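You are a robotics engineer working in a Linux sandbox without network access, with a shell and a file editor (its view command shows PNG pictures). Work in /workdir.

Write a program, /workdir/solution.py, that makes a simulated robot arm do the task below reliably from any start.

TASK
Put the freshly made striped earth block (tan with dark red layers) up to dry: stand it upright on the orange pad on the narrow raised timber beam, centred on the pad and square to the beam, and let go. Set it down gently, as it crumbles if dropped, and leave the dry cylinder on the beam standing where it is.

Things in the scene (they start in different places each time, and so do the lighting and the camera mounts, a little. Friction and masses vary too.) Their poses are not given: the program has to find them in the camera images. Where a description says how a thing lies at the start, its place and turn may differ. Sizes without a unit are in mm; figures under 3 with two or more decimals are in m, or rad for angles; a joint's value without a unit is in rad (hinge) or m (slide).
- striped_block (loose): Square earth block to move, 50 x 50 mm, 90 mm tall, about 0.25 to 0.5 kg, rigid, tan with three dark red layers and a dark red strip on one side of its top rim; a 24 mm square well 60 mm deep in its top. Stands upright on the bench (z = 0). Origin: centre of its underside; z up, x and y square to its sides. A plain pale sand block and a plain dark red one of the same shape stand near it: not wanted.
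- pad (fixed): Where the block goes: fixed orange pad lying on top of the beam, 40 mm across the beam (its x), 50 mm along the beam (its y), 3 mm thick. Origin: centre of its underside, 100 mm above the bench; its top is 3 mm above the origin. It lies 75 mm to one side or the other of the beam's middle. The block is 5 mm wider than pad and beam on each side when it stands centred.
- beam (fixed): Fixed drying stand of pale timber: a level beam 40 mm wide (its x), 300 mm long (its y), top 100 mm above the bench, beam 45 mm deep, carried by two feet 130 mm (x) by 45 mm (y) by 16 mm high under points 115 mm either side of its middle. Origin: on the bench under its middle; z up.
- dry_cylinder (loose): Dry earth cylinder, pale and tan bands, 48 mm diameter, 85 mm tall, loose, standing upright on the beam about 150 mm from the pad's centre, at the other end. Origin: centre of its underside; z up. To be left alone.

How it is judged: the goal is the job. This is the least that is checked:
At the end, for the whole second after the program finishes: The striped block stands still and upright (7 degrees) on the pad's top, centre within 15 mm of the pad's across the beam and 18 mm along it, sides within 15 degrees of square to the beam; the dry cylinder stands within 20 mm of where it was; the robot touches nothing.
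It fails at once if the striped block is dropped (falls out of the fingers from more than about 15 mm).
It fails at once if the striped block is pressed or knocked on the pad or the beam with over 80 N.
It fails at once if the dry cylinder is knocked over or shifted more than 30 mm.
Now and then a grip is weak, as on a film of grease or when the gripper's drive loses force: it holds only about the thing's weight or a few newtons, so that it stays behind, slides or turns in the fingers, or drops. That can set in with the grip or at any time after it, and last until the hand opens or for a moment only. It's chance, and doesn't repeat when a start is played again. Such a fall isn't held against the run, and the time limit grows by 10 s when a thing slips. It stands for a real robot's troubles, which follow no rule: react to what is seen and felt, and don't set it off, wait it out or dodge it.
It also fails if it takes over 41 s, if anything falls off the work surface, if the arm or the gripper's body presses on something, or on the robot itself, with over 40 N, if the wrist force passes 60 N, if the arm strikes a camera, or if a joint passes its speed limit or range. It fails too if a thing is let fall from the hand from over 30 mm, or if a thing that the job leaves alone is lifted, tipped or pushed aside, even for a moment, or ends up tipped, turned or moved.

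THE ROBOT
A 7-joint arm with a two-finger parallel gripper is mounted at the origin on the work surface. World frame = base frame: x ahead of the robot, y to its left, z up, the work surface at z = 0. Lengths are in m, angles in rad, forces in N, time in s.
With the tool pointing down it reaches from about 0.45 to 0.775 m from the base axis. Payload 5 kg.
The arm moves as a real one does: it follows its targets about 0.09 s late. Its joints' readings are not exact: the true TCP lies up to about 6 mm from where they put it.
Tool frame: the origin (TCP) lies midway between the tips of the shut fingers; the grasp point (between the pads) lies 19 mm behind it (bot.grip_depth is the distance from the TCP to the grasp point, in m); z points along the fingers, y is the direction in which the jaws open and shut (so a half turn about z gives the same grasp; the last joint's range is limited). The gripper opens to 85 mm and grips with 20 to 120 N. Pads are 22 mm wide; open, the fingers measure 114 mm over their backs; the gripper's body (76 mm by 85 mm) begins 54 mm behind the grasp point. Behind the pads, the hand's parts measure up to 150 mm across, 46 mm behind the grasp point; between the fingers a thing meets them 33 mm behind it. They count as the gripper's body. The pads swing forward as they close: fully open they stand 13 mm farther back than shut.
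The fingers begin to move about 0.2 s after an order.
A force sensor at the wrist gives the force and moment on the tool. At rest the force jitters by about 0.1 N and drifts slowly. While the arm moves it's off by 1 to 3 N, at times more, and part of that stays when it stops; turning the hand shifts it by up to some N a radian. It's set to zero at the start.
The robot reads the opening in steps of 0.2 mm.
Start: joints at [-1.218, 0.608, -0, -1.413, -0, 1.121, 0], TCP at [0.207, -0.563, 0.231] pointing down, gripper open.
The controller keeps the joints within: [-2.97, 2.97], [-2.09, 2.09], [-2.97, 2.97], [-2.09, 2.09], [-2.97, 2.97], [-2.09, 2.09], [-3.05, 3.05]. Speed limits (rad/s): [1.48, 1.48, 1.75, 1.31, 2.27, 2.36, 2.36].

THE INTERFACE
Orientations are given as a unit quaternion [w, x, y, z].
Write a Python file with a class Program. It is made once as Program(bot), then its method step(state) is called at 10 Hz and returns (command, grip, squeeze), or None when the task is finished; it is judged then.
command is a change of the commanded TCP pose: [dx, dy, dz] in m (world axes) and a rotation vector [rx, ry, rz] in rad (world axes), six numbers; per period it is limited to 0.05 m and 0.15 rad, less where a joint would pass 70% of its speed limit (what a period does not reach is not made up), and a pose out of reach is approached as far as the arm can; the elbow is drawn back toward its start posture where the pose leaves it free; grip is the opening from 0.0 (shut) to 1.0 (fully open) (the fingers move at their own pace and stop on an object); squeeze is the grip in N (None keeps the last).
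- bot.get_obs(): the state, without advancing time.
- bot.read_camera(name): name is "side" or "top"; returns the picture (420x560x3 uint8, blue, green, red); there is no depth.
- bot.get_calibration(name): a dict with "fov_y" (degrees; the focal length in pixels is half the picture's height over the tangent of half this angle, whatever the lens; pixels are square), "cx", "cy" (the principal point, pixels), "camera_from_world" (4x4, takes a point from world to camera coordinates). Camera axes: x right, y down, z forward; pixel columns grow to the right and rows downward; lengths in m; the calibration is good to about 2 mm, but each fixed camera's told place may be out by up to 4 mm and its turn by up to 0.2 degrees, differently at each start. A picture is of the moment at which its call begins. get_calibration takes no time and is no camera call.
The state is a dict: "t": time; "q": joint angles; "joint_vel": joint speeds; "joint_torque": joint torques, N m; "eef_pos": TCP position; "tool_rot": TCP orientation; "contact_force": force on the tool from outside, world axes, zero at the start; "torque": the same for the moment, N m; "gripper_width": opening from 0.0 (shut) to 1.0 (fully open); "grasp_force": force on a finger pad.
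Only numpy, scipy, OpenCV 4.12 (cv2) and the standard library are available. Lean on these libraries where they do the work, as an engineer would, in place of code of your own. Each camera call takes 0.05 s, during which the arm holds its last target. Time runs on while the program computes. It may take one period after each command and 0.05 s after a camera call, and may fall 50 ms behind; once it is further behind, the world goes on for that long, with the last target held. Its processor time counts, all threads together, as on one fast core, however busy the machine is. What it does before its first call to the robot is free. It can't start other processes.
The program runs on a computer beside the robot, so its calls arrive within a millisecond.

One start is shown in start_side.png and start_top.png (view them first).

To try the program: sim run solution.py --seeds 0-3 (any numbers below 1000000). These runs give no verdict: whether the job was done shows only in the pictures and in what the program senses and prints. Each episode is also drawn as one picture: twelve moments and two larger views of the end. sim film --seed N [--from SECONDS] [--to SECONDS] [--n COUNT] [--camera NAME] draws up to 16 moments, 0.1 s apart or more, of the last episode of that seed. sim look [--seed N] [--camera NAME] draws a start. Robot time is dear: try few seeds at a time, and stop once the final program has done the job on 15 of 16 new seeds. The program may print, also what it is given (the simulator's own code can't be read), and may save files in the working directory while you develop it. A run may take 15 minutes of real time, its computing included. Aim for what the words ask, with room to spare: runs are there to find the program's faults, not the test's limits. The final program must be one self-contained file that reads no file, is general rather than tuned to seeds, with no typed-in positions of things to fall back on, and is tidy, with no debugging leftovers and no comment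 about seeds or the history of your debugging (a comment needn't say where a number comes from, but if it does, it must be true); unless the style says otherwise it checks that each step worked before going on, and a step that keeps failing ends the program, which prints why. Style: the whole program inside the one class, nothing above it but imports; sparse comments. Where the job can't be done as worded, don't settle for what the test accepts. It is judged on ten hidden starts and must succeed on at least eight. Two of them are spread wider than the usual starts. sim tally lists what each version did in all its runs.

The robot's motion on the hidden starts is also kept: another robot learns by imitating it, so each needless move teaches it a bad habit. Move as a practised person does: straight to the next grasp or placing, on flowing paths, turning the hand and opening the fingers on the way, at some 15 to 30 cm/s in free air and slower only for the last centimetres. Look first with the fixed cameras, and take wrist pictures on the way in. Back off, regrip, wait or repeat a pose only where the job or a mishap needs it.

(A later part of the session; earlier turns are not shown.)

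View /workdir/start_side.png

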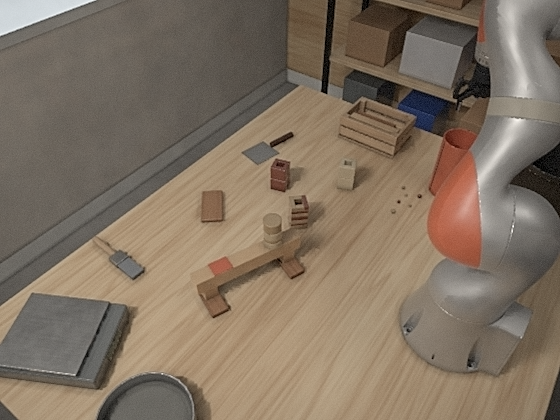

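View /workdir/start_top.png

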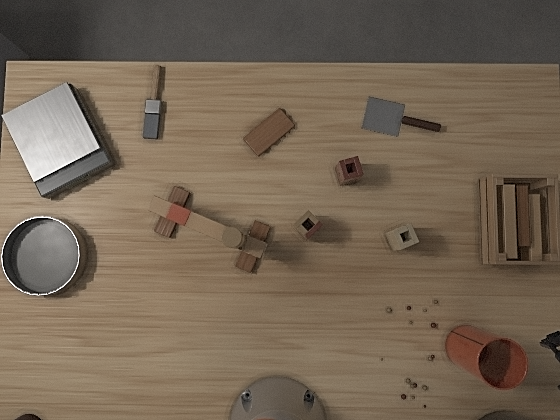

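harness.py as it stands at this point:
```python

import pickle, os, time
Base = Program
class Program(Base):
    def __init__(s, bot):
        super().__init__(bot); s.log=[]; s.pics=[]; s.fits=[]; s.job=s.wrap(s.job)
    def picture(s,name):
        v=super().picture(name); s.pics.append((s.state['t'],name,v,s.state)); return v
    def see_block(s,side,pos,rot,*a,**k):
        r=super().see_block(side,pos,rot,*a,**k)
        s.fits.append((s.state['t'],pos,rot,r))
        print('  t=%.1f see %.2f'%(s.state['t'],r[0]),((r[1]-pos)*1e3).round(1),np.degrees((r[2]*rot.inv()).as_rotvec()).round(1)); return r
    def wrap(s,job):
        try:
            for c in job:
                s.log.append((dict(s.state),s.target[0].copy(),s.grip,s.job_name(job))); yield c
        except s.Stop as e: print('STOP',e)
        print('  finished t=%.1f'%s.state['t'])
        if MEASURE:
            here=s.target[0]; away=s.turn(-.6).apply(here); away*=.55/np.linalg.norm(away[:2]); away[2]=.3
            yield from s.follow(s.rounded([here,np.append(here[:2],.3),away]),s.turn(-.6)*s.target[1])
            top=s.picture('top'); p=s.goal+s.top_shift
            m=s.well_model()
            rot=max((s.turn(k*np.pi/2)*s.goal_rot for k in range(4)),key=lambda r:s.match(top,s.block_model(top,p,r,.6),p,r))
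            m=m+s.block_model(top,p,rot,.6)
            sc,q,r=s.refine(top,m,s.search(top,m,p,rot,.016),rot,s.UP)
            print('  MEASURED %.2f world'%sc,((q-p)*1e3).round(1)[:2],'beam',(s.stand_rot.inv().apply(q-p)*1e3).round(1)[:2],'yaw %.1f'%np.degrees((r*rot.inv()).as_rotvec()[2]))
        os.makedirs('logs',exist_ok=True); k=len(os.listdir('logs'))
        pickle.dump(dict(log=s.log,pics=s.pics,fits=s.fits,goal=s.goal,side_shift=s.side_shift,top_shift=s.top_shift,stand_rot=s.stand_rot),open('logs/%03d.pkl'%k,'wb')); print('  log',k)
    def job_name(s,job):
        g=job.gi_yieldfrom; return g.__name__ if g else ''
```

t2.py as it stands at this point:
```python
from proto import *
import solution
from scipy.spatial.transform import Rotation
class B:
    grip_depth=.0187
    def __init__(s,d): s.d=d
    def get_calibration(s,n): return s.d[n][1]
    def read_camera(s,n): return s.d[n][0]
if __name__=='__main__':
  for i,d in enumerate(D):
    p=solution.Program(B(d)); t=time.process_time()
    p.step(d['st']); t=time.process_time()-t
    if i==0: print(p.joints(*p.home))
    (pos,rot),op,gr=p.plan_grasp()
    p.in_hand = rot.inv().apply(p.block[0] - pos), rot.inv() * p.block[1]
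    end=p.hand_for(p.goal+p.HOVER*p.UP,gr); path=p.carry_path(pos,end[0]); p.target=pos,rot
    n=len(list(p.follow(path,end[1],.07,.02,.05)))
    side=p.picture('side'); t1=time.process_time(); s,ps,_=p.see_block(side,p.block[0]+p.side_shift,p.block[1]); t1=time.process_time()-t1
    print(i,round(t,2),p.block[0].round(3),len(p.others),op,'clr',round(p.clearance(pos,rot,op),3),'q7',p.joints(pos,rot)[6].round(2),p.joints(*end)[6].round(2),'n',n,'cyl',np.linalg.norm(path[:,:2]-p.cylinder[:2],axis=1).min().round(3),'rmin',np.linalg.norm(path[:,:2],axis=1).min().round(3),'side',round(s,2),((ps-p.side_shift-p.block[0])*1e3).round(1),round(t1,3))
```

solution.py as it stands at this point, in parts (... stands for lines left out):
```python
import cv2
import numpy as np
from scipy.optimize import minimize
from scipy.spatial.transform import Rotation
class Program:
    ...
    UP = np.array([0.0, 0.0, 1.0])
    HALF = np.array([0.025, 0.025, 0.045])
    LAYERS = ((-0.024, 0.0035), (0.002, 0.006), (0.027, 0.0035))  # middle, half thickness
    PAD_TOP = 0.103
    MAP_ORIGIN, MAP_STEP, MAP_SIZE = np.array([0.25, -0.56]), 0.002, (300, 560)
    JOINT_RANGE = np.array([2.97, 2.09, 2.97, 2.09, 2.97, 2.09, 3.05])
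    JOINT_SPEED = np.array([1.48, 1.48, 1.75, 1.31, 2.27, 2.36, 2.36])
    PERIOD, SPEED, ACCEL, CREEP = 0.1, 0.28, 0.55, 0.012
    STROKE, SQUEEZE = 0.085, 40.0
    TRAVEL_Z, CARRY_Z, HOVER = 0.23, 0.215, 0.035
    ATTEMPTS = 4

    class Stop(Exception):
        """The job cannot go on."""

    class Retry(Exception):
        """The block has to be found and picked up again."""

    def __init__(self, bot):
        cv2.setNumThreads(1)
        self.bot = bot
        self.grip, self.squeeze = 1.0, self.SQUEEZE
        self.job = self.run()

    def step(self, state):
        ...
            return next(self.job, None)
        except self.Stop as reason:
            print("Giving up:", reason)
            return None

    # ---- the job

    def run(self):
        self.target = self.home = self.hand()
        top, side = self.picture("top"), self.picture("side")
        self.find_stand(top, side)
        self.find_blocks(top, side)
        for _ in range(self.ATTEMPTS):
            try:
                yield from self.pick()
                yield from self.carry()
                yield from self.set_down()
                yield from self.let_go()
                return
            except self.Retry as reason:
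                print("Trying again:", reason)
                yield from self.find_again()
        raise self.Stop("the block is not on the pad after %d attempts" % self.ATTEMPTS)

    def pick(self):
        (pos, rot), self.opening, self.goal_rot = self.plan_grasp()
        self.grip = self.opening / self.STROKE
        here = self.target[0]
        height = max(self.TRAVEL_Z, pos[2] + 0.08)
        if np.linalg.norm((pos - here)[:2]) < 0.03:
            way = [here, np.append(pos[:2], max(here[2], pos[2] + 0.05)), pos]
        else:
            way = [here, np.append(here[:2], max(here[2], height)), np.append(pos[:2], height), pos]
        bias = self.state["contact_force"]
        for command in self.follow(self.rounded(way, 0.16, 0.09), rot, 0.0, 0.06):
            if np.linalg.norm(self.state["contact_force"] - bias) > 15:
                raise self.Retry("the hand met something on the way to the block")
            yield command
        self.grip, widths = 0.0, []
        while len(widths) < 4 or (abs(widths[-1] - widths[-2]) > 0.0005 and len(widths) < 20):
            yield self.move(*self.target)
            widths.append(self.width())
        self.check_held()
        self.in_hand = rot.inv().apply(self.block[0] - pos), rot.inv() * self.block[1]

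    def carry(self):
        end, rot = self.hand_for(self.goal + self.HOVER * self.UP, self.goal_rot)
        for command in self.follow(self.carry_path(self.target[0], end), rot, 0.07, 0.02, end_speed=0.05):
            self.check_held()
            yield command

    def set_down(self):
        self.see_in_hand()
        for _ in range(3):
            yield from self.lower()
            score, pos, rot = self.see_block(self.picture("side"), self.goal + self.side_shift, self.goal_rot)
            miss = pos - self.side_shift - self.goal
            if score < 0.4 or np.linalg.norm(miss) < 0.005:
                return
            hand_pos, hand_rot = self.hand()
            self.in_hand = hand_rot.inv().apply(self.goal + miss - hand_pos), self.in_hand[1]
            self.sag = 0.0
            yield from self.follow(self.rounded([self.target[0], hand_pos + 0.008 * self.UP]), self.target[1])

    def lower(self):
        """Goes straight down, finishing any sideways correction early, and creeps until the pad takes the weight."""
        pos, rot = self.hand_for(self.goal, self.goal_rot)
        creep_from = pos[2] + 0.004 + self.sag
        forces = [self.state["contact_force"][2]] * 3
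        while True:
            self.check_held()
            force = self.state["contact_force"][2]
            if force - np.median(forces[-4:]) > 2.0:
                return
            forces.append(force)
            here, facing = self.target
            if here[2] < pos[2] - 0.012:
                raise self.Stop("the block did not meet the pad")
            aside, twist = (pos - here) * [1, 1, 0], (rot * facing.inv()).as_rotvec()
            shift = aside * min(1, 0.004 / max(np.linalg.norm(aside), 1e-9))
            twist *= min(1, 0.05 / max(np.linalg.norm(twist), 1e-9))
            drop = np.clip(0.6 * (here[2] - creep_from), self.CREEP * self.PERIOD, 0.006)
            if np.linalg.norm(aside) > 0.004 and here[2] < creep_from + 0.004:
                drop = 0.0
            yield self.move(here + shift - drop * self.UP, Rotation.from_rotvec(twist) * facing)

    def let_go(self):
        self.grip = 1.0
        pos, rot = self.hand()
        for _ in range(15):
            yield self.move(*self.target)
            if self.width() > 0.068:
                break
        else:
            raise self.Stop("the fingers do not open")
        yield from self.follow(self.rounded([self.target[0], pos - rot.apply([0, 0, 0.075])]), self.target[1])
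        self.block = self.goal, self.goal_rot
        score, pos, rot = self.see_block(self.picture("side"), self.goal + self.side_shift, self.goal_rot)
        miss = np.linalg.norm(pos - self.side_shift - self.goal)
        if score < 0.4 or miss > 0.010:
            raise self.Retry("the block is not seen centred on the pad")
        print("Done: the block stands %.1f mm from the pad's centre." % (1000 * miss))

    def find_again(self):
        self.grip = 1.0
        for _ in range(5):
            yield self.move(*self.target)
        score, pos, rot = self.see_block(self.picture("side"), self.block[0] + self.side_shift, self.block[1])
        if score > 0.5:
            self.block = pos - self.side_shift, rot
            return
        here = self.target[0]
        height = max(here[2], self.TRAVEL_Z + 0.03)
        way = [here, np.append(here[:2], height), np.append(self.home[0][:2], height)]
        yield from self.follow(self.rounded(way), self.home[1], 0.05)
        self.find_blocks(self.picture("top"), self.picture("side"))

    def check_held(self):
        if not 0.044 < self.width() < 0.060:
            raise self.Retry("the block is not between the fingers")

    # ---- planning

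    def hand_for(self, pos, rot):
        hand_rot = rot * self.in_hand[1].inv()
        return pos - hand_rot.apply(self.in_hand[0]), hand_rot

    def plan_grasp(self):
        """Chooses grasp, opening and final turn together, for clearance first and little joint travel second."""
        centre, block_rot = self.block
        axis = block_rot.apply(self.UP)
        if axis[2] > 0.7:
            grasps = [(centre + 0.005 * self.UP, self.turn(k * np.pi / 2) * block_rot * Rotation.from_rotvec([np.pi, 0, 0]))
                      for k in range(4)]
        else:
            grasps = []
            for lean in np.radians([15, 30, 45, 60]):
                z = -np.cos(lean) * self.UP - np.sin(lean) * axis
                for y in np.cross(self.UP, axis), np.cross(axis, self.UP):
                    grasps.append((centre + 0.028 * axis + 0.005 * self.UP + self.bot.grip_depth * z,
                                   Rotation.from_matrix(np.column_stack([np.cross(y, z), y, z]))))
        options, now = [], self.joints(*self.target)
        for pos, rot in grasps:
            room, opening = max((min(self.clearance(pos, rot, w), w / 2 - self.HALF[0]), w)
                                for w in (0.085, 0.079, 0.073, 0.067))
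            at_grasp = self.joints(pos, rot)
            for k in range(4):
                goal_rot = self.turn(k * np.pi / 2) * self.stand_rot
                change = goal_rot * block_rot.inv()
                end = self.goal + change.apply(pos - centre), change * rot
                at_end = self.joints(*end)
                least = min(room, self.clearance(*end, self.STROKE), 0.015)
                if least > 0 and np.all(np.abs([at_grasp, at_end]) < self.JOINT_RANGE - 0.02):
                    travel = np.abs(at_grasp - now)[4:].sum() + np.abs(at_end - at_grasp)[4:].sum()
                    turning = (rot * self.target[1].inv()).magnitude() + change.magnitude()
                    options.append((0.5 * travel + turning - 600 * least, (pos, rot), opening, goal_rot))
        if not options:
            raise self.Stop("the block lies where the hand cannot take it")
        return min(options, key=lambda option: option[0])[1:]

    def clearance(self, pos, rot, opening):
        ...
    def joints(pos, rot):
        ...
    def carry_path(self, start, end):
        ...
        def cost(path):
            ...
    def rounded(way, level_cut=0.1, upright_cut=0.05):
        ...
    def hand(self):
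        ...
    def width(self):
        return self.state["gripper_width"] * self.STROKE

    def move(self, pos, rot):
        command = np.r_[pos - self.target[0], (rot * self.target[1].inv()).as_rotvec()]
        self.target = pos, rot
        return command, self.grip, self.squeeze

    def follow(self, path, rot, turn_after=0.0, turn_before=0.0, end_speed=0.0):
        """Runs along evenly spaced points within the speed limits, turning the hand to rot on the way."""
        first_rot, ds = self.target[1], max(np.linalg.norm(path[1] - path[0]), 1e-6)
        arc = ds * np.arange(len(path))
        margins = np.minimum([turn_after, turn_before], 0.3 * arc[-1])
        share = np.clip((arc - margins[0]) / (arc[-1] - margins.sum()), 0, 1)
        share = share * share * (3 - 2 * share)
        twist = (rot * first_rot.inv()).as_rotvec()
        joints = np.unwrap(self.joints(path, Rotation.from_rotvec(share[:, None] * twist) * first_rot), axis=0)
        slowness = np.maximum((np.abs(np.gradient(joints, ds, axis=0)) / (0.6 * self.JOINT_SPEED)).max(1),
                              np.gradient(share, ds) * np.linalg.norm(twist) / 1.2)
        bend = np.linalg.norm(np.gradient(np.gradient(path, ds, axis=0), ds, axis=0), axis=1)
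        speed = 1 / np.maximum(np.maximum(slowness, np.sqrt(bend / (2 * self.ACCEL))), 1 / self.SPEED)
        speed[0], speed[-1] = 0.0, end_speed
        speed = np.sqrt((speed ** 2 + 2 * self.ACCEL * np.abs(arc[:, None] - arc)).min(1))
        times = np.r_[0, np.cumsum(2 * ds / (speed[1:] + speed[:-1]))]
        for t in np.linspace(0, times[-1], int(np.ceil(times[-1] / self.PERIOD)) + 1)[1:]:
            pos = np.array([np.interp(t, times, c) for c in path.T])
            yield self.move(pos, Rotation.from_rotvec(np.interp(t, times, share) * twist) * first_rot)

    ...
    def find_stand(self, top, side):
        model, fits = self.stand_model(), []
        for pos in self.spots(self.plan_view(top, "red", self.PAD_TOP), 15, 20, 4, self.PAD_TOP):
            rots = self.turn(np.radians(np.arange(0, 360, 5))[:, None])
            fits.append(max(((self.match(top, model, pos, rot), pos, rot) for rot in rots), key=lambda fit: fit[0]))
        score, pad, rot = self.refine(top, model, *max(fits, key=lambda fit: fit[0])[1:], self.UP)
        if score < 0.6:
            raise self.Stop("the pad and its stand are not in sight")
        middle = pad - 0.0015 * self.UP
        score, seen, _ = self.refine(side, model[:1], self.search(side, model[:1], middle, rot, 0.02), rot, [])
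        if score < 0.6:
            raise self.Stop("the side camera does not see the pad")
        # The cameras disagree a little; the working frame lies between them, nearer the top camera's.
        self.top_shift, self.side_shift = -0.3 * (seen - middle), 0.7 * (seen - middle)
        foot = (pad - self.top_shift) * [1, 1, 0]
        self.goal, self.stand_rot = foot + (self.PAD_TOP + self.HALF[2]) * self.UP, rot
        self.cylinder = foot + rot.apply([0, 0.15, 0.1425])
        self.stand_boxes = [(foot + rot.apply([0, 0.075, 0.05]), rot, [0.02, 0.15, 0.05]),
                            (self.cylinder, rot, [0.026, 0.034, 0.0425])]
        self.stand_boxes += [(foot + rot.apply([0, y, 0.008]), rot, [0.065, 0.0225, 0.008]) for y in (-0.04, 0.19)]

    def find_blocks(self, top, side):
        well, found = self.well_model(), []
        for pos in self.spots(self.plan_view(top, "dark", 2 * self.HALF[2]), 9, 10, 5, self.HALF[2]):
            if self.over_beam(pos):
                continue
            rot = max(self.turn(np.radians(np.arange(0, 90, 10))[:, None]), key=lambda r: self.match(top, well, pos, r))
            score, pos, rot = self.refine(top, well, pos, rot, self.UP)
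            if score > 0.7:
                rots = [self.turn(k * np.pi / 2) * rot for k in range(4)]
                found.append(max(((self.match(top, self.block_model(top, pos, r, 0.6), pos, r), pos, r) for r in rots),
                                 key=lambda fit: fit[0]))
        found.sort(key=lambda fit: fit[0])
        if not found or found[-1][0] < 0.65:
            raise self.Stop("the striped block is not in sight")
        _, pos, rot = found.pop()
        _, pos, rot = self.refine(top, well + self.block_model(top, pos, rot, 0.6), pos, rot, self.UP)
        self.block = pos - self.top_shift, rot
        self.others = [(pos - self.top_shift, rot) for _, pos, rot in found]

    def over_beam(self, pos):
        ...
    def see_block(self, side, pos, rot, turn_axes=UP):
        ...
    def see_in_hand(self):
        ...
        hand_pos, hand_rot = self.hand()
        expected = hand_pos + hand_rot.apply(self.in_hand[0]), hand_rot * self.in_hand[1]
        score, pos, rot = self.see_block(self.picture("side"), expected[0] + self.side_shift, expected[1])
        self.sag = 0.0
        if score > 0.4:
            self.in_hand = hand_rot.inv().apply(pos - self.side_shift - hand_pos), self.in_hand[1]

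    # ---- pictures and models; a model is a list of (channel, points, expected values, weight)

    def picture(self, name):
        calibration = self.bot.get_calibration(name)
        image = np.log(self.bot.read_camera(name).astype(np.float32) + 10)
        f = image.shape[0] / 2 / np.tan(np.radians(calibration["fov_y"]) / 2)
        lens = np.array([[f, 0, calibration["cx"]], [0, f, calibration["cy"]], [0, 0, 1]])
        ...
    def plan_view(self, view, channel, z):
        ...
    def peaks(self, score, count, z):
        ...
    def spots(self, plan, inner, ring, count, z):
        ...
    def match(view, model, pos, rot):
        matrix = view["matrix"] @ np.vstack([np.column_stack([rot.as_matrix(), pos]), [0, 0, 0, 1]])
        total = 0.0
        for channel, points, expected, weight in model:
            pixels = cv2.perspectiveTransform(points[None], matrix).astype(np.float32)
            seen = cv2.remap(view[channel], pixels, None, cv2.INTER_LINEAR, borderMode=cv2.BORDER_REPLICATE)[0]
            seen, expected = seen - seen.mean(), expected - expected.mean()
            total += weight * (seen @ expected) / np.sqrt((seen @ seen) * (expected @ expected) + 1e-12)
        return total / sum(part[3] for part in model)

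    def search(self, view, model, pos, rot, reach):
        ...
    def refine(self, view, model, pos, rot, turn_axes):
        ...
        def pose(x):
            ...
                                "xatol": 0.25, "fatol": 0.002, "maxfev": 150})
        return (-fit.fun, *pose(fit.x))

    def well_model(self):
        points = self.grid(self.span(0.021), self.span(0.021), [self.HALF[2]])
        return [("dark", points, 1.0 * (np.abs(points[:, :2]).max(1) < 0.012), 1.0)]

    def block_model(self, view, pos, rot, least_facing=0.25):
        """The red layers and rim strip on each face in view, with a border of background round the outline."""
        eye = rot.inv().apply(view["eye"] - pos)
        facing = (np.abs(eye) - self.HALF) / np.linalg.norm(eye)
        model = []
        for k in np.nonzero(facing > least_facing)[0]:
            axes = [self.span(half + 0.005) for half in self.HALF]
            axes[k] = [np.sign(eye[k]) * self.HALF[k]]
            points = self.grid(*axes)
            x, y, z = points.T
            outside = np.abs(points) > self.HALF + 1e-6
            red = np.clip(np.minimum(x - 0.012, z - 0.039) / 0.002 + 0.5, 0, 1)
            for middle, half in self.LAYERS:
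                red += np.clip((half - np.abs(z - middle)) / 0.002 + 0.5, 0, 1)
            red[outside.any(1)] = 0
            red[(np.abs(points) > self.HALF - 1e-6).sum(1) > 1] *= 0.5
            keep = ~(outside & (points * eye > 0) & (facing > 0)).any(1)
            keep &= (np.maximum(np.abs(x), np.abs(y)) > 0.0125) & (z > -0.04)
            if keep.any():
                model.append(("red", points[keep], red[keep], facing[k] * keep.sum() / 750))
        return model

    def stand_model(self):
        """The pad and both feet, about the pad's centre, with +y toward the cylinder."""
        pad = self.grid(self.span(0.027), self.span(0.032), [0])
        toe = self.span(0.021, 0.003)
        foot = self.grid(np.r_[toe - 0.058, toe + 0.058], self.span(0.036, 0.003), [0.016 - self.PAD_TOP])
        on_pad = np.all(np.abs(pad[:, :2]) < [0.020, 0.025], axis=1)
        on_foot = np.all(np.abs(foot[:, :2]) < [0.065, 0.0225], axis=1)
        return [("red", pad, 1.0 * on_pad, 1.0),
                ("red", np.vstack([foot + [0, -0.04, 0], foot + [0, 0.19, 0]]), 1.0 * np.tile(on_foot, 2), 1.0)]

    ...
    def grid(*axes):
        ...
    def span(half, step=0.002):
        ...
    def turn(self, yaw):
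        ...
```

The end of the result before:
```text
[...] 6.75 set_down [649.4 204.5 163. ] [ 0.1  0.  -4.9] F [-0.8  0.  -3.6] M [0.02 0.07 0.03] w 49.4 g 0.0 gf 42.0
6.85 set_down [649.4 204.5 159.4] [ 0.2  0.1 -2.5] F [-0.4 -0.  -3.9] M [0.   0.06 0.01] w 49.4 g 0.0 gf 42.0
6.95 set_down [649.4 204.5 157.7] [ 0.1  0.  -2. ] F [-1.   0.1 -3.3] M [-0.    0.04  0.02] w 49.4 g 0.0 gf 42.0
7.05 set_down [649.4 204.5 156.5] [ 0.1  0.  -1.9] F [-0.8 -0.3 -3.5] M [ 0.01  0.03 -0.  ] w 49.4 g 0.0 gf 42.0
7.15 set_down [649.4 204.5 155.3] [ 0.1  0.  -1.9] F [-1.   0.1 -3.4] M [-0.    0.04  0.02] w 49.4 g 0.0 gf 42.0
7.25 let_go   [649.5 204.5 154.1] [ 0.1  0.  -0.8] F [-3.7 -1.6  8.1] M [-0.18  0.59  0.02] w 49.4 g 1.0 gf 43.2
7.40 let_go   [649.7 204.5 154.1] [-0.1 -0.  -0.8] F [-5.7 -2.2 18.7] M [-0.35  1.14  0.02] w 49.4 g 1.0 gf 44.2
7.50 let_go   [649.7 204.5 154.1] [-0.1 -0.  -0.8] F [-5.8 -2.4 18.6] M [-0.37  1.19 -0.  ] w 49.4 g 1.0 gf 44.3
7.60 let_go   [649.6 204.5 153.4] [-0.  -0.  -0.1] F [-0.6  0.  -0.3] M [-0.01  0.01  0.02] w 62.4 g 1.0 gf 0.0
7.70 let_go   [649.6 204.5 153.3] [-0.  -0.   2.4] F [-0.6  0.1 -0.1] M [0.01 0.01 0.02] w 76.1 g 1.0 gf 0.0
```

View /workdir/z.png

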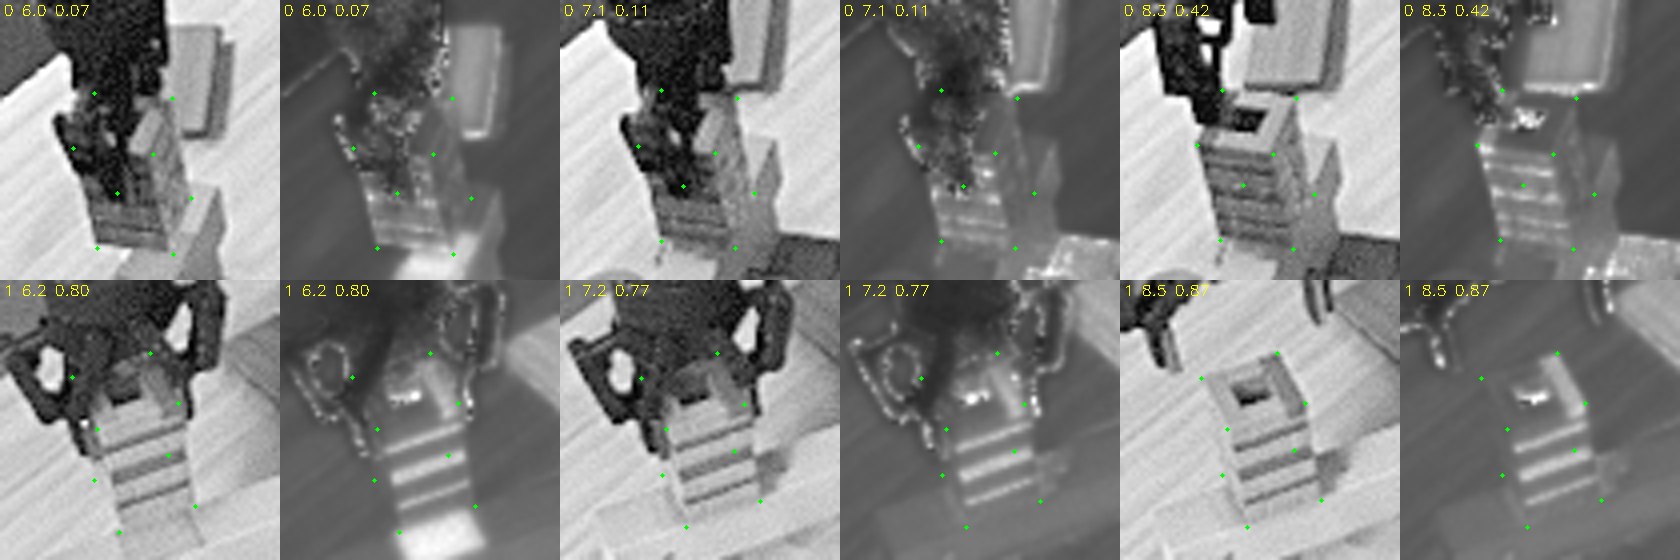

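```bash
cd /workdir; cat > ed.py <<'E'
import re
s=open('solution.py').read()
def between(a,b,new):
    global s
    i=s.index(a); j=s.index(b,i); s=s[:i]+new+s[j:]
def rep(a,b):
    global s
    assert s.count(a)==1,a
    s=s.replace(a,b)
rep("0.1, 0.28, 0.55, 0.012","0.1, 0.28, 0.55, 0.006")
rep("    STROKE, SQUEEZE = 0.085, 40.0\n","    STROKE = 0.085\n    STIFFNESS = 25e3  # N/m, arm against pad\n")
rep("1.0, self.SQUEEZE","1.0, None")
between("    def run(self):","    # ---- planning",'''    def run(self):
        self.target = self.hand()
        top, side = self.picture("top"), self.picture("side")
        self.find_stand(top, side)
        self.find_blocks(top)
        for _ in range(self.ATTEMPTS):
            try:
                yield from self.pick()
                yield from self.carry()
                yield from self.set_down()
                yield from self.let_go()
            except self.Retry as reason:
                print("Trying again:", reason)
            else:
                if self.is_placed():
                    return
                print("Trying again: the block is not seen square and centred on the pad")
            yield from self.find_again()
        raise self.Stop("the block is not on the pad after %d attempts" % self.ATTEMPTS)

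    def pick(self):
        (pos, rot), opening, self.goal_rot = self.plan_grasp()
        self.grip = opening / self.STROKE
        self.squeeze = 25.0 if self.block[1].apply(self.UP)[2] > 0.7 else 70.0
        here, height = self.target[0], max(self.TRAVEL_Z, pos[2] + 0.08)
        if np.linalg.norm((pos - here)[:2]) < 0.05:
            way = [here, np.append(pos[:2], max(here[2], pos[2] + 0.06)), pos]
        else:
            way = [here, np.append(here[:2], max(here[2], height)), np.append(pos[:2], height), pos]
        bias = self.state["contact_force"]
        for target in self.timed(self.rounded(way, 0.16, 0.09), rot, 0.0, 0.06):
            if np.linalg.norm(self.state["contact_force"] - bias) > 15:
                raise self.Retry("the hand met something on the way to the block")
            if np.linalg.norm(target[0] - pos) < 0.004:
                self.grip = 0.0
            yield self.move(*target)
        for _ in range(12):
            before = self.width()
            yield self.move(*self.target)
            if self.state["grasp_force"] > 0.6 * self.squeeze and self.width() < 0.053 or self.width() < 0.04:
                break
        self.check_held()
        self.in_hand = rot.inv().apply(self.block[0] - pos), rot.inv() * self.block[1]

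    def carry(self):
        end, rot = self.hand_for(self.goal + self.HOVER * self.UP, self.goal_rot)
        for target in self.timed(self.carry_path(self.target[0], end), rot, 0.07, 0.02, end_speed=0.06):
            self.check_held()
            yield self.move(*target)

    def set_down(self):
        doubt = self.see_in_hand()
        for _ in range(3):
            yield from self.lower(doubt)
            hand = self.hand()
            score, pos, _ = self.see_block(self.picture("side"), self.goal, self.goal_rot, hand)
            if score < self.SEEN or np.linalg.norm(pos - self.goal) < 0.005:
                return
            self.in_hand, doubt = (hand[1].inv().apply(pos - hand[0]), self.in_hand[1]), 0.0
            for _ in range(2):
                yield self.move(self.target[0] + 0.004 * self.UP, self.target[1])
        raise self.Stop("the block cannot be centred on the pad")

    def lower(self, doubt):
        """Goes down, finishing any sideways correction early, and creeps until the pad takes the weight."""
        pos, rot = self.hand_for(self.goal, self.goal_rot)
        forces = [self.state["contact_force"][2]]
        while True:
            self.check_held()
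            here, facing = self.target
            gap, push = here[2] - pos[2], self.state["contact_force"][2] - np.median(forces[-5:])
            if push > (2.0 if gap < 0.005 else 3.5):
                relief = (push - 4.0) / self.STIFFNESS
                yield self.move(np.append(here[:2], self.hand()[0][2] + relief), facing)
                return
            if gap < -0.015:
                raise self.Stop("the block did not meet the pad")
            forces.append(self.state["contact_force"][2])
            aside, twist = (pos - here) * [1, 1, 0], (rot * facing.inv()).as_rotvec()
            shift = aside * min(1, 0.004 / max(np.linalg.norm(aside), 1e-9))
            twist *= min(1, 0.05 / max(np.linalg.norm(twist), 1e-9))
            drop = np.clip(0.6 * (gap - 0.003 - doubt), self.CREEP * self.PERIOD * (2 if gap > 0.004 else 1), 0.007)
            if np.linalg.norm(aside) > 0.004 and gap < 0.009:
                drop = 0.0
            yield self.move(here + shift - drop * self.UP, Rotation.from_rotvec(twist) * facing)

    def let_go(self):
        self.grip = 1.0
        for _ in range(15):
            yield self.move(*self.target)
            if self.width() > 0.058:
                break
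        else:
            raise self.Stop("the fingers do not open")
        pos, rot = self.target
        for target in self.timed(self.rounded([pos, pos - rot.apply([0, 0, 0.085])]), rot):
            yield self.move(*target)

    def is_placed(self):
        score, pos, rot = self.see_block(self.picture("side"), self.goal, self.goal_rot)
        miss, askew = np.linalg.norm(pos - self.goal), np.degrees((rot * self.goal_rot.inv()).magnitude())
        if score < self.SEEN or miss > 0.009 or askew > 9:
            return False
        print("Done: the block stands %.1f mm from the pad's centre, %.0f degrees from square." % (1000 * miss, askew))
        return True

    def find_again(self):
        """Looks where the block last stood and on the pad; failing that, clears the top camera's view and searches."""
        self.grip = 1.0
        for _ in range(5):
            yield self.move(*self.target)
        side = self.picture("side")
        score, *pose = max((self.see_block(side, *pose, self.hand()) for pose in (self.block, (self.goal, self.goal_rot))),
                           key=lambda fit: fit[0])
        if score > 0.6:
            self.block = pose
            return
        here, facing = self.target
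        bearing = max(np.arctan2(here[1], here[0]) - 0.7, -1.3)
        aside = self.turn(bearing).apply([0.56, 0, max(here[2], self.TRAVEL_Z + 0.03)])
        way = [here, np.append(here[:2], aside[2]), aside]
        for target in self.timed(self.rounded(way), self.turn(bearing) * self.DOWN, 0.05):
            yield self.move(*target)
        self.find_fallen(self.picture("top"), self.picture("side"))

    def check_held(self):
        if not 0.044 < self.width() < 0.060:
            raise self.Retry("the block is not between the fingers")

''')
rep("            before = self.width()\n","")
rep("    ATTEMPTS = 4\n","    SEEN = 0.45  # least correlation for a fit in the side picture to count\n    ATTEMPTS = 4\n")
rep("    HALF = np","    DOWN = Rotation.from_rotvec([np.pi, 0, 0])\n    HALF = np")
rep('''self.turn(k * np.pi / 2) * block_rot * Rotation.from_rotvec([np.pi, 0, 0]))
                      for k in range(4)]''','''self.turn(k * np.pi / 2) * block_rot * self.DOWN) for k in range(4)]''')
rep('''                    options.append((0.5 * travel + turning - 600 * least,''','''                    hiding = max(end[1].inv().apply(self.sight)[1] ** 2 - 0.55, 0)
                    options.append((0.5 * travel + turning + 15 * hiding - 600 * least,''')
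rep('for clearance first and little joint travel second.','for clearance, a clear side view and little turning.')
rep('''    def follow(self, path, rot, turn_after=0.0, turn_before=0.0, end_speed=0.0):
        """Runs along evenly''','''    def timed(self, path, rot, turn_after=0.0, turn_before=0.0, end_speed=0.0):
        """One target a period along evenly''')
rep("yield self.move(pos, Rotation.from_rotvec(np.interp(t, times, share) * twist) * first_rot)","yield pos, Rotation.from_rotvec(np.interp(t, times, share) * twist) * first_rot")
rep("        self.cylinder = foot","        self.sight = (side[\"eye\"] - pad) * [1, 1, 0] / np.linalg.norm((side[\"eye\"] - pad)[:2])\n        self.cylinder = foot")
between("    def find_blocks(","    # ---- pictures",'''    def find_blocks(self, top):
        found = sorted(self.upright_blocks(top, 0.0), key=lambda fit: fit[0])
        if not found or found[-1][0] < 0.62:
            raise self.Stop("the striped block is not in sight")
        *self.others, self.block = [(pos, rot) for _, pos, rot in found]

    def find_fallen(self, top, side):
        fits = [(score + self.see_block(side, pos, rot, reach=0.004)[0], pos, rot) for level in (0.0, self.PAD_TOP)
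                for score, pos, rot in [*self.upright_blocks(top, level), *self.lying_blocks(top, side, level)]
                if score > 0.55]
        if not fits or max(fit[0] for fit in fits) < 0.95:
            raise self.Stop("the block has fallen and is not seen standing or lying flat")
        self.block = max(fits, key=lambda fit: fit[0])[1:]

    def upright_blocks(self, top, level):
        """(likeness to the striped block, position, rotation) of each block with its well up at this level."""
        well = self.well_model()
        for pos in self.spots(self.plan_view(top, "dark", level + 2 * self.HALF[2]), 9, 10, 5, level + self.HALF[2]):
            if self.over_beam(pos) != (level > 0):
                continue
            rot = max(self.turn(np.radians(np.arange(0, 90, 10))[:, None]), key=lambda r: self.match(top, well, pos, r))
            score, pos, rot = self.refine(top, well, pos, rot, self.UP)
            if score > 0.65:
                rim = self.block_model(top, pos, rot, least_facing=0.6)[:1]
                rot = max((self.turn(k * np.pi / 2) * rot for k in range(4)), key=lambda r: self.match(top, rim, pos, r))
                if self.match(top, rim, pos, rot) > 0.5:
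                    _, pos, rot = self.refine(top, well + rim, pos, rot, self.UP)
                yield self.match(top, rim, pos, rot), pos - self.top_shift, rot

    def lying_blocks(self, top, side, level):
        plan, angles = self.plan_view(top, "red", level + 2 * self.HALF[0]), np.arange(0, 180, 12)
        along = self.span(0.05, self.MAP_STEP)
        stripes = np.outer(np.abs(along) < self.HALF[0], self.layers(along)).astype(np.float32)
        centre = len(along) // 2
        plan = cv2.copyMakeBorder(plan, *[centre] * 4, cv2.BORDER_REPLICATE)
        scores = np.array([cv2.matchTemplate(plan, cv2.warpAffine(
            stripes, cv2.getRotationMatrix2D((centre, centre), -float(a), 1), stripes.shape), cv2.TM_CCOEFF_NORMED)
            for a in angles])
        for pos in self.peaks(scores.max(0), 2, level + self.HALF[0]):
            if self.over_beam(pos) != (level > 0):
                continue
            col, row = np.round((pos[:2] - self.MAP_ORIGIN) / self.MAP_STEP).astype(int)
            rot = Rotation.from_euler("yz", [90, angles[scores[:, row, col].argmax()]], degrees=True)
            score, pos, rot = self.refine(top, self.block_model(top, pos, rot, least_facing=0.6), pos, rot, self.UP)
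            pos = pos - self.top_shift
            _, seen, _ = self.see_block(side, pos, rot, reach=0.004)
            views = (top, pos + self.top_shift), (side, seen + self.side_shift)
            rots = [rot * Rotation.from_euler("zx", [roll, flip], degrees=True)
                    for roll in (0, 90, 180, 270) for flip in (0, 180)]
            yield score, pos, max(rots, key=lambda r: sum(self.right_way_up(view, p, r) for view, p in views))

    def right_way_up(self, view, pos, rot):
        """Evidence that the rim strip and the well are where rot puts them, and no well at the other end."""
        score = self.match(view, self.block_model(view, pos, rot), pos, rot)
        eye = rot.inv().apply(view["eye"] - pos)
        facing = eye[2] / np.linalg.norm(eye)
        end = rot if facing > 0 else rot * self.DOWN
        return score + facing * (self.match(view, self.well_model(), pos, end) - 0.35)

    def over_beam(self, pos):
        centre, rot, half = self.stand_boxes[0]
        return np.all(np.abs(rot.inv().apply(pos - centre))[:2] < np.add(half[:2], 0.018))

    def see_block(self, side, pos, rot, hand=None, reach=0.012):
        """(score, position, rotation) of the block near a pose and at its height, from the side picture."""
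        pos = pos + self.side_shift
        model = self.block_model(side, pos, rot, hand and (hand[0] + self.side_shift, hand[1]))
        score, pos, rot = self.refine(side, model, self.search(side, model, pos, rot, reach), rot, self.UP)
        return score, pos - self.side_shift, rot

    def see_in_hand(self):
        """Corrects the block's place in the hand, and returns how much lower than that it may yet hang."""
        self.state = self.bot.get_obs()
        hand, side = self.hand(), self.picture("side")
        expected, rot = hand[0] + hand[1].apply(self.in_hand[0]), hand[1] * self.in_hand[1]
        fits = [self.see_block(side, expected - sag * self.UP, rot, hand, 0.008) for sag in (0.0, 0.014, 0.028)]
        score, pos, _ = max(fits, key=lambda fit: fit[0])
        if score < self.SEEN:
            return self.HOVER
        # One view cannot tell nearer from lower: a small offset is taken as sideways, a large one as a slide.
        ray = side["eye"] - pos
        level = pos + ray * (expected[2] - pos[2]) / ray[2]
        sag = (level - expected) @ self.sight * ray[2] / (ray @ self.sight)
        slid = sag > 0.010
        self.in_hand = hand[1].inv().apply((level - ray * sag / ray[2] if slid else level) - hand[0]), self.in_hand[1]
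        return 0.006 if slid else max(sag + 0.002, 0.0)

''')
between("    def block_model(","    def stand_model",'''    def layers(self, z):
        return sum(np.clip((half - np.abs(z - middle)) / 0.002 + 0.5, 0, 1) for middle, half in self.LAYERS)

    def block_model(self, view, pos, rot, hand=None, least_facing=0.25):
        """The red layers and rim strip on each face in view, with a border of background round the outline."""
        eye = rot.inv().apply(view["eye"] - pos)
        facing = (np.abs(eye) - self.HALF) / np.linalg.norm(eye)
        model = []
        for k in np.nonzero(facing > least_facing)[0]:
            axes = [self.span(half + 0.005) for half in self.HALF]
            axes[k] = [np.sign(eye[k]) * self.HALF[k]]
            points = self.grid(*axes)
            x, y, z = points.T
            beyond = np.abs(points) - self.HALF
            beyond[:, k] = -1
            cover = np.clip(0.5 - beyond.max(1) / 0.002, 0, 1)
            red = self.layers(z) + np.clip(np.minimum(x - 0.012, z - 0.039) / 0.002 + 0.5, 0, 1)
            keep = ~((beyond > -0.001) & (points * eye > 0) & (facing > 0)).any(1)
            keep &= (np.maximum(np.abs(x), np.abs(y)) > 0.0125) & (z > -0.04)
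            if hand:
                keep &= ~self.behind_hand(pos + rot.apply(points), view["eye"], hand)
            if red[keep] @ cover[keep] < 25:
                continue
            weight, inner = facing[k] * keep.sum() / 750, keep & (cover > 0.9)
            model.append(("red", points[keep], (cover * (red + (0.3 if k < 2 else 0.0)))[keep], weight))
            if k < 2:
                model.append(("dark", points[inner], red[inner], weight / 2))
        return model

    def behind_hand(self, points, eye, hand):
        points, eye = hand[1].inv().apply(points - hand[0]), hand[1].inv().apply(eye - hand[0])
        rays = points[:, None] + np.arange(0, 0.1, 0.01)[:, None] * eye / np.linalg.norm(eye)
        x, y, depth = np.abs(rays[..., 0]), np.abs(rays[..., 1]), -rays[..., 2]
        fingers = (x < 0.018) & (y > 0.02) & (y < 0.05 + 0.5 * depth) & (depth > 0)
        return (fingers | ((x < 0.04) & (y < 0.075) & (depth > 0.055))).any(1)

''')
rep("return total / sum(part[3] for part in model)","return total / max(sum(part[3] for part in model), 0.2)")
open('solution.py','w').write(s)
h=open('harness.py').read()
h=h.replace("yield from s.follow(s.rounded([here,np.append(here[:2],.3),away]),s.turn(-.6)*s.target[1])","for tg in s.timed(s.rounded([here,np.append(here[:2],.3),away]),s.turn(-.6+np.arctan2(here[1],here[0]))*s.DOWN): yield s.move(*tg)").replace("r,.6)","r,None,.6)").replace("rot,.6)","rot,None,.6)")
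h=h.replace("s.fits.append((s.state['t'],pos,rot,r))","s.fits.append((s.state['t'],pos,rot,r,a))").replace("        super().__init__(bot);","        super().__init__(bot); s.extra={};")
h=h.replace("    def job_name","""    def lower(s,doubt):
        z=s.hand_for(s.goal,s.goal_rot)[0][2]
        yield from super().lower(doubt)
        print('  contact at %.1f mm, doubt %.1f'%((s.target[0][2]-z)*1e3,doubt*1e3))
    def job_name""")
open('harness.py','w').write(h)
E
python3 ed.py; sed -i 's/p.follow(/p.timed(/; s/p.block\[0\]+p.side_shift,/p.block[0],/; s/ps-p.side_shift-/ps-/; s/p.joints(\*p.home)/1/; s/len(p.others),op/np.round(sorted(f[0] for f in p.upright_blocks(p.picture("top"),0)),2),op/' t2.py; python3 t2.py
cat > t3.py <<'E'
import pickle,sys,numpy as np,solution,time
for k in sys.argv[1:]:
    L=pickle.load(open('logs/%03d.pkl'%int(k),'rb')); p=solution.Program(None); p.side_shift=L['side_shift']
    for j,(t,pos,rot,*_) in enumerate(L['fits']):
        x=min((x for x in L['pics'] if x[1]=='side'),key=lambda x:abs(x[0]-t)); p.state=x[3]; t0=time.process_time()
        s,q,r=p.see_block(x[2],pos-p.side_shift,rot,p.hand() if j<2 else None); print(k,t,round(s,2),((q-pos+p.side_shift)*1e3).round(1),time.process_time()-t0)
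E
python3 t3.py 0 1
```

```text
1
0 0.15 [ 0.475 -0.189  0.045] [-0.2   0.4   0.97] 0.085 clr 0.056 q7 0.59 0.75 n 28 cyl 0.107 rmin 0.511 side 0.84 [ 2.5 -1.3  0. ] 0.018
1 0.22 [ 0.527 -0.254  0.045] [-0.26  0.36  0.43  0.93] 0.085 clr 0.025 q7 -0.45 0.28 n 27 cyl 0.15 rmin 0.55 side 0.55 [ 1.7 -4.2  0. ] 0.026
2 0.13 [ 0.656 -0.263  0.045] [-0.09  0.37  0.92] 0.085 clr 0.065 q7 -0.4 0.45 n 24 cyl 0.15 rmin 0.433 side 0.71 [ 0.3 -0.7  0. ] 0.03
3 0.16 [ 0.553 -0.091  0.045] [-0.12  0.32  0.56  0.96] 0.085 clr 0.064 q7 1.51 1.45 n 21 cyl 0.15 rmin 0.561 side 0.64 [1.  0.6 0. ] 0.03
4 0.15 [ 0.53  -0.185  0.045] [-0.05  0.33  0.94] 0.085 clr 0.033 q7 -0.56 0.74 n 25 cyl 0.108 rmin 0.561 side 0.73 [ 2.2 -0.9  0. ] 0.023
5 0.16 [ 0.534 -0.258  0.045] [-0.22  0.39  0.94] 0.085 clr 0.04 q7 -1.11 0.5 n 25 cyl 0.15 rmin 0.543 side 0.77 [ 0.6 -2.4  0. ] 0.018
6 0.13 [ 0.704 -0.134  0.045] [-0.28  0.38  0.95] 0.085 clr 0.065 q7 1.52 1.82 n 23 cyl 0.15 rmin 0.434 side 0.81 [-0.5 -3.7  0. ] 0.025
7 0.16 [ 0.46  -0.038  0.045] [-0.26  0.36  0.93] 0.085 clr 0.039 q7 0.43 0.6 n 23 cyl 0.109 rmin 0.461 side 0.72 [ 2.2 -2.6  0. ] 0.029
8 0.15 [ 0.51  -0.01   0.045] [-0.19  0.33  0.94] 0.085 clr 0.065 q7 1.76 1.92 n 24 cyl 0.103 rmin 0.441 side 0.79 [ 3.3 -1.7  0. ] 0.031
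9 0.13 [ 0.656 -0.205  0.045] [-0.1   0.41  0.96] 0.085 clr 0.065 q7 0.55 1.96 n 32 cyl 0.101 rmin 0.586 side 0.81 [2.9 4.9 0. ] 0.017
10 0.17 [ 0.422 -0.188  0.045] [-0.19  0.36  0.94] 0.085 clr 0.065 q7 -0.34 0.77 n 30 cyl 0.105 rmin 0.462 side 0.71 [ 2.7 -0.9  0. ] 0.034
11 0.12 [ 0.431 -0.109  0.045] [-0.26  0.32  0.89] 0.085 clr 0.065 q7 0.8 0.83 n 26 cyl 0.107 rmin 0.445 side 0.85 [ 0.6 -3.4  0. ] 0.013
12 0.14 [ 0.528 -0.102  0.045] [-0.09  0.4   0.98] 0.085 clr 0.041 q7 0.09 0.84 n 27 cyl 0.107 rmin 0.537 side 0.67 [ 1.6 -1.4  0. ] 0.018
13 0.15 [ 0.446 -0.261  0.045] [-0.25  0.38  0.96] 0.085 clr 0.053 q7 0.72 0.62 n 26 cyl 0.15 rmin 0.455 side 0.81 [-0.6 -0.8  0. ] 0.02
14 0.14 [ 0.383 -0.411  0.045] [-0.19  0.4   0.94] 0.085 clr 0.065 q7 0.65 1.37 n 30 cyl 0.15 rmin 0.525 side 0.86 [1.5 0.  0. ] 0.018
15 0.17 [ 0.621 -0.129  0.045] [-0.24  0.36  0.92] 0.085 clr 0.033 q7 1.26 0.84 n 25 cyl 0.113 rmin 0.634 side 0.73 [-0.7 -0.6  0. ] 0.029
0 5.95 0.25 [-0.4  7.2  0. ] 0.029786787000000148
0 7.1 0.38 [-0.   6.1  0. ] 0.024093138000000014
0 8.35 0.46 [-0.7  8.   0. ] 0.028689774999999917
1 6.2 0.86 [4.1 2.1 0. ] 0.021738692000000004
1 7.25 0.84 [ 0.9 -1.   0. ] 0.025111491000000097
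1 8.5 0.88 [ 1.1 -1.1  0. ] 0.03587196299999995
```

```bash
cd /workdir; cat > t4.py <<'E'
from t2 import *
import sys
rows=[]
def parts(p,v,pos,rot,hand=None):
    s,q,r=p.see_block(v,pos,rot,hand); m=p.block_model(v,pos+p.side_shift,rot,hand and (hand[0]+p.side_shift,hand[1]))
    print(round(s,2),[(x[0],round(x[3],2),round(p.match(v,[(*x[:3],1)],q+p.side_shift,r),2)) for x in m])
    pr=lambda P:cv2.perspectiveTransform(np.atleast_2d(P)[None],v['matrix'])[0]
    c=pr(q+p.side_shift)[0].astype(int)-[25,30]; out=[]
    for im in ((v['red']+.1)*400,np.exp(-v['dark'])*1.3,None):
        if im is None:
            a=np.zeros((275,275,3),np.uint8)
            for x in m:
                if x[0]=='red':
                    for u,e in zip(pr(r.apply(x[1])+q+p.side_shift),x[2]): cv2.circle(a,tuple(((u-c+.5)*5).astype(int).tolist()),2,(80,int(e*190),int(e*190)),-1)
        else: a=cv2.cvtColor(cv2.resize(np.clip(im,0,255).astype(np.uint8)[c[1]:c[1]+55,c[0]:c[0]+55],None,fx=5,fy=5,interpolation=cv2.INTER_CUBIC),cv2.COLOR_GRAY2BGR)
        out.append(a)
    rows.append(np.hstack(out))
L=pickle.load(open('logs/000.pkl','rb')); p=solution.Program(None); p.side_shift=L['side_shift']
for j,(t,pos,rot,*_) in enumerate(L['fits']):
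    x=min((x for x in L['pics'] if x[1]=='side'),key=lambda x:abs(x[0]-t)); p.state=x[3]
    parts(p,x[2],pos-p.side_shift,rot,p.hand() if j<2 else None)
for i in (3,12,1):
    p=solution.Program(B(D[i])); p.step(D[i]['st']); parts(p,p.picture('side'),*p.block)
cv2.imwrite('z.png',np.hstack([np.vstack(rows[:3]),np.vstack(rows[3:])]))
E
python3 t4.py | sed 's/np.float64//g'
```

View /workdir/z.png

```text
0.25 [('red', (0.43), (-0.0)), ('dark', (0.21), (0.21)), ('red', (0.34), (0.42)), ('dark', (0.17), (0.59))]
0.38 [('red', (0.42), (0.28)), ('dark', (0.21), (0.13)), ('red', (0.32), (0.63)), ('dark', (0.16), (0.46))]
0.46 [('red', (0.47), (0.32)), ('dark', (0.24), (0.11)), ('red', (0.95), (0.7)), ('dark', (0.48), (0.53)), ('red', (0.55), (0.25))]
0.64 [('red', (0.7), (0.7)), ('dark', (0.35), (0.47)), ('red', (0.83), (0.68)), ('dark', (0.42), (0.54)), ('red', (0.54), (0.68))]
0.67 [('red', (0.83), (0.7)), ('dark', (0.42), (0.59)), ('red', (0.69), (0.7)), ('dark', (0.35), (0.68)), ('red', (0.55), (0.66))]
0.55 [('red', (1.02), (0.53)), ('dark', (0.51), (0.33)), ('red', (0.57), (0.53)), ('dark', (0.29), (0.31)), ('red', (0.5), (0.96))]
```

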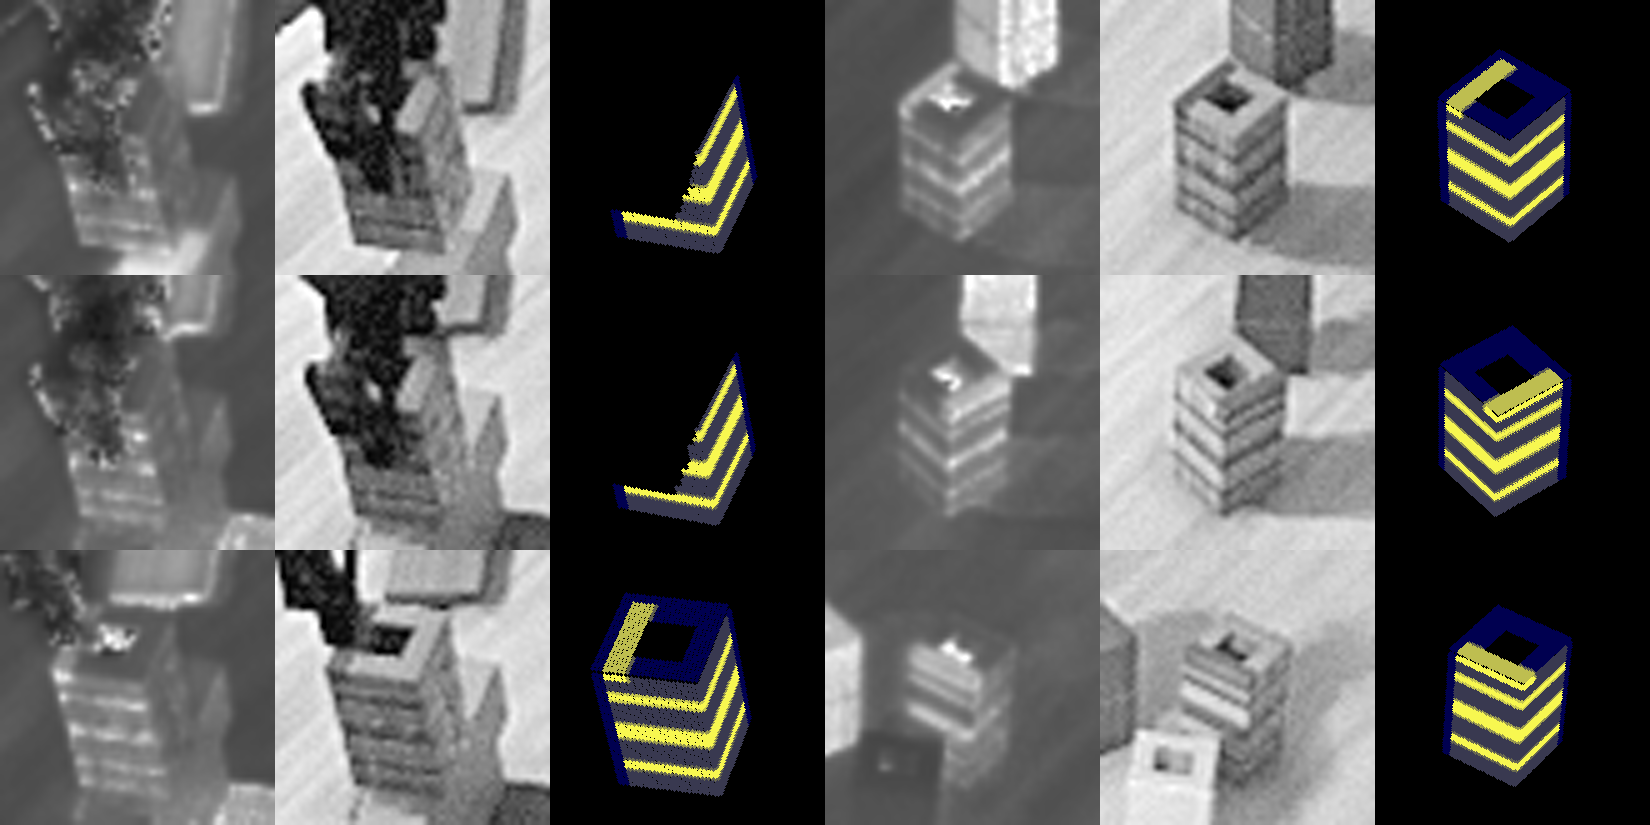

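```bash
cd /workdir; cat > ed2.py <<'E'
exec(open('ed.py').read().split('rep("0.1,')[0])
rep("facing[k] * keep.sum() / 750","facing[k] ** 2 * keep.sum() / 450")
rep("            if k < 2:\n                model.append((\"dark\", points[inner], red[inner], weight / 2))\n","            if k < 2:\n                model.append((\"dark\", points[inner], red[inner], weight / 3))\n")
rep("max(sum(part[3] for part in model), 0.2)","max(sum(part[3] for part in model), 0.15)")
rep("""self.see_block(self.picture("side"), self.goal, self.goal_rot)
""","""self.see_block(self.picture("side"), self.goal, self.goal_rot, self.hand())
""")
open('solution.py','w').write(s)
E
python3 ed2.py; python3 t3.py 0 1; cat > t5.py <<'E'
from t2 import *
for i,d in enumerate(D):
    p=solution.Program(B(d)); p.step(d['st']); v=p.picture('side')
    f=lambda pos,rot:round(float(p.see_block(v,pos,rot)[0]),2)
    t=time.process_time(); b=p.block; p.find_fallen(p.picture('top'),v); t=time.process_time()-t
    print(i,f(*b),'null',f(p.goal,p.goal_rot),f(p.goal+[0,0,.035],p.goal_rot),[f(*o) for o in p.others],f(b[0]+[.06,0,0],b[1]),'fallen',np.linalg.norm(b[0]-p.block[0]).round(4),round(t,2),[round(float(x[0]),2) for l in (0,.103) for x in p.lying_blocks(p.picture('top'),v,l)])
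E
python3 t5.py
```

```text
0 5.95 0.3 [-0.  7.  0.] 0.031707083000000136
0 7.1 0.46 [0.1 6.  0. ] 0.03453078399999998
0 8.35 0.49 [-0.8  8.1  0. ] 0.030122889999999902
1 6.2 0.86 [4.1 2.3 0. ] 0.016957137000000122
1 7.25 0.83 [ 1. -1.  0.] 0.01361469400000015
1 8.5 0.88 [ 1.1 -1.2  0. ] 0.026045965000000004
0 0.84 null 0.19 0.02 [0.13, 0.44] 0.11 fallen 0.0 1.09 [0.37, 0.36]
1 0.58 null 0.38 0.09 [0.25, 0.4, 0.36] 0.31 fallen 0.0 0.36 [0.37, 0.35]
2 0.74 null 0.39 0.07 [0.26, 0.38] 0.31 fallen 0.0 0.56 [0.45, 0.42]
3 0.65 null 0.1 0.17 [0.2, 0.36, 0.18] 0.22 fallen 0.0 0.53 [0.41, 0.47]
4 0.75 null 0.3 -0.03 [0.08, 0.36] 0.39 fallen 0.0 0.47 [0.38]
5 0.77 null 0.38 0.2 [0.14, 0.49] 0.11 fallen 0.0 0.46 [0.4, 0.37]
6 0.82 null 0.24 0.1 [0.26, 0.35] 0.03 fallen 0.0 0.45 [0.45, 0.34]
7 0.77 null 0.33 0.33 [0.4, 0.42] 0.77 fallen 0.0 0.54 [0.38, 0.41, 0.27]
8 0.81 null 0.27 0.27 [0.19, 0.4] 0.26 fallen 0.0 0.6 [0.39, 0.36]
9 0.81 null 0.42 0.22 [0.15, 0.4] 0.12 fallen 0.0 0.63 [0.46, 0.42]
10 0.75 null 0.17 0.2 [0.23, 0.41] 0.74 fallen 0.0 0.52 [0.43, 0.36]
11 0.85 null 0.3 0.24 [0.3, 0.38] 0.35 fallen 0.0 0.42 [0.39, 0.33]
12 0.68 null 0.38 0.48 [0.28, 0.43] 0.19 fallen 0.0 0.29 [0.3]
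13 0.81 null 0.35 0.39 [0.3, 0.33] 0.39 fallen 0.0 0.37 [0.41, 0.38]
14 0.86 null 0.27 0.29 [0.09, 0.43] 0.21 fallen 0.0 0.37 [0.4, 0.39]
15 0.77 null 0.26 0.24 [0.17, 0.47] 0.19 fallen 0.0 0.44 [0.46, 0.41]
```

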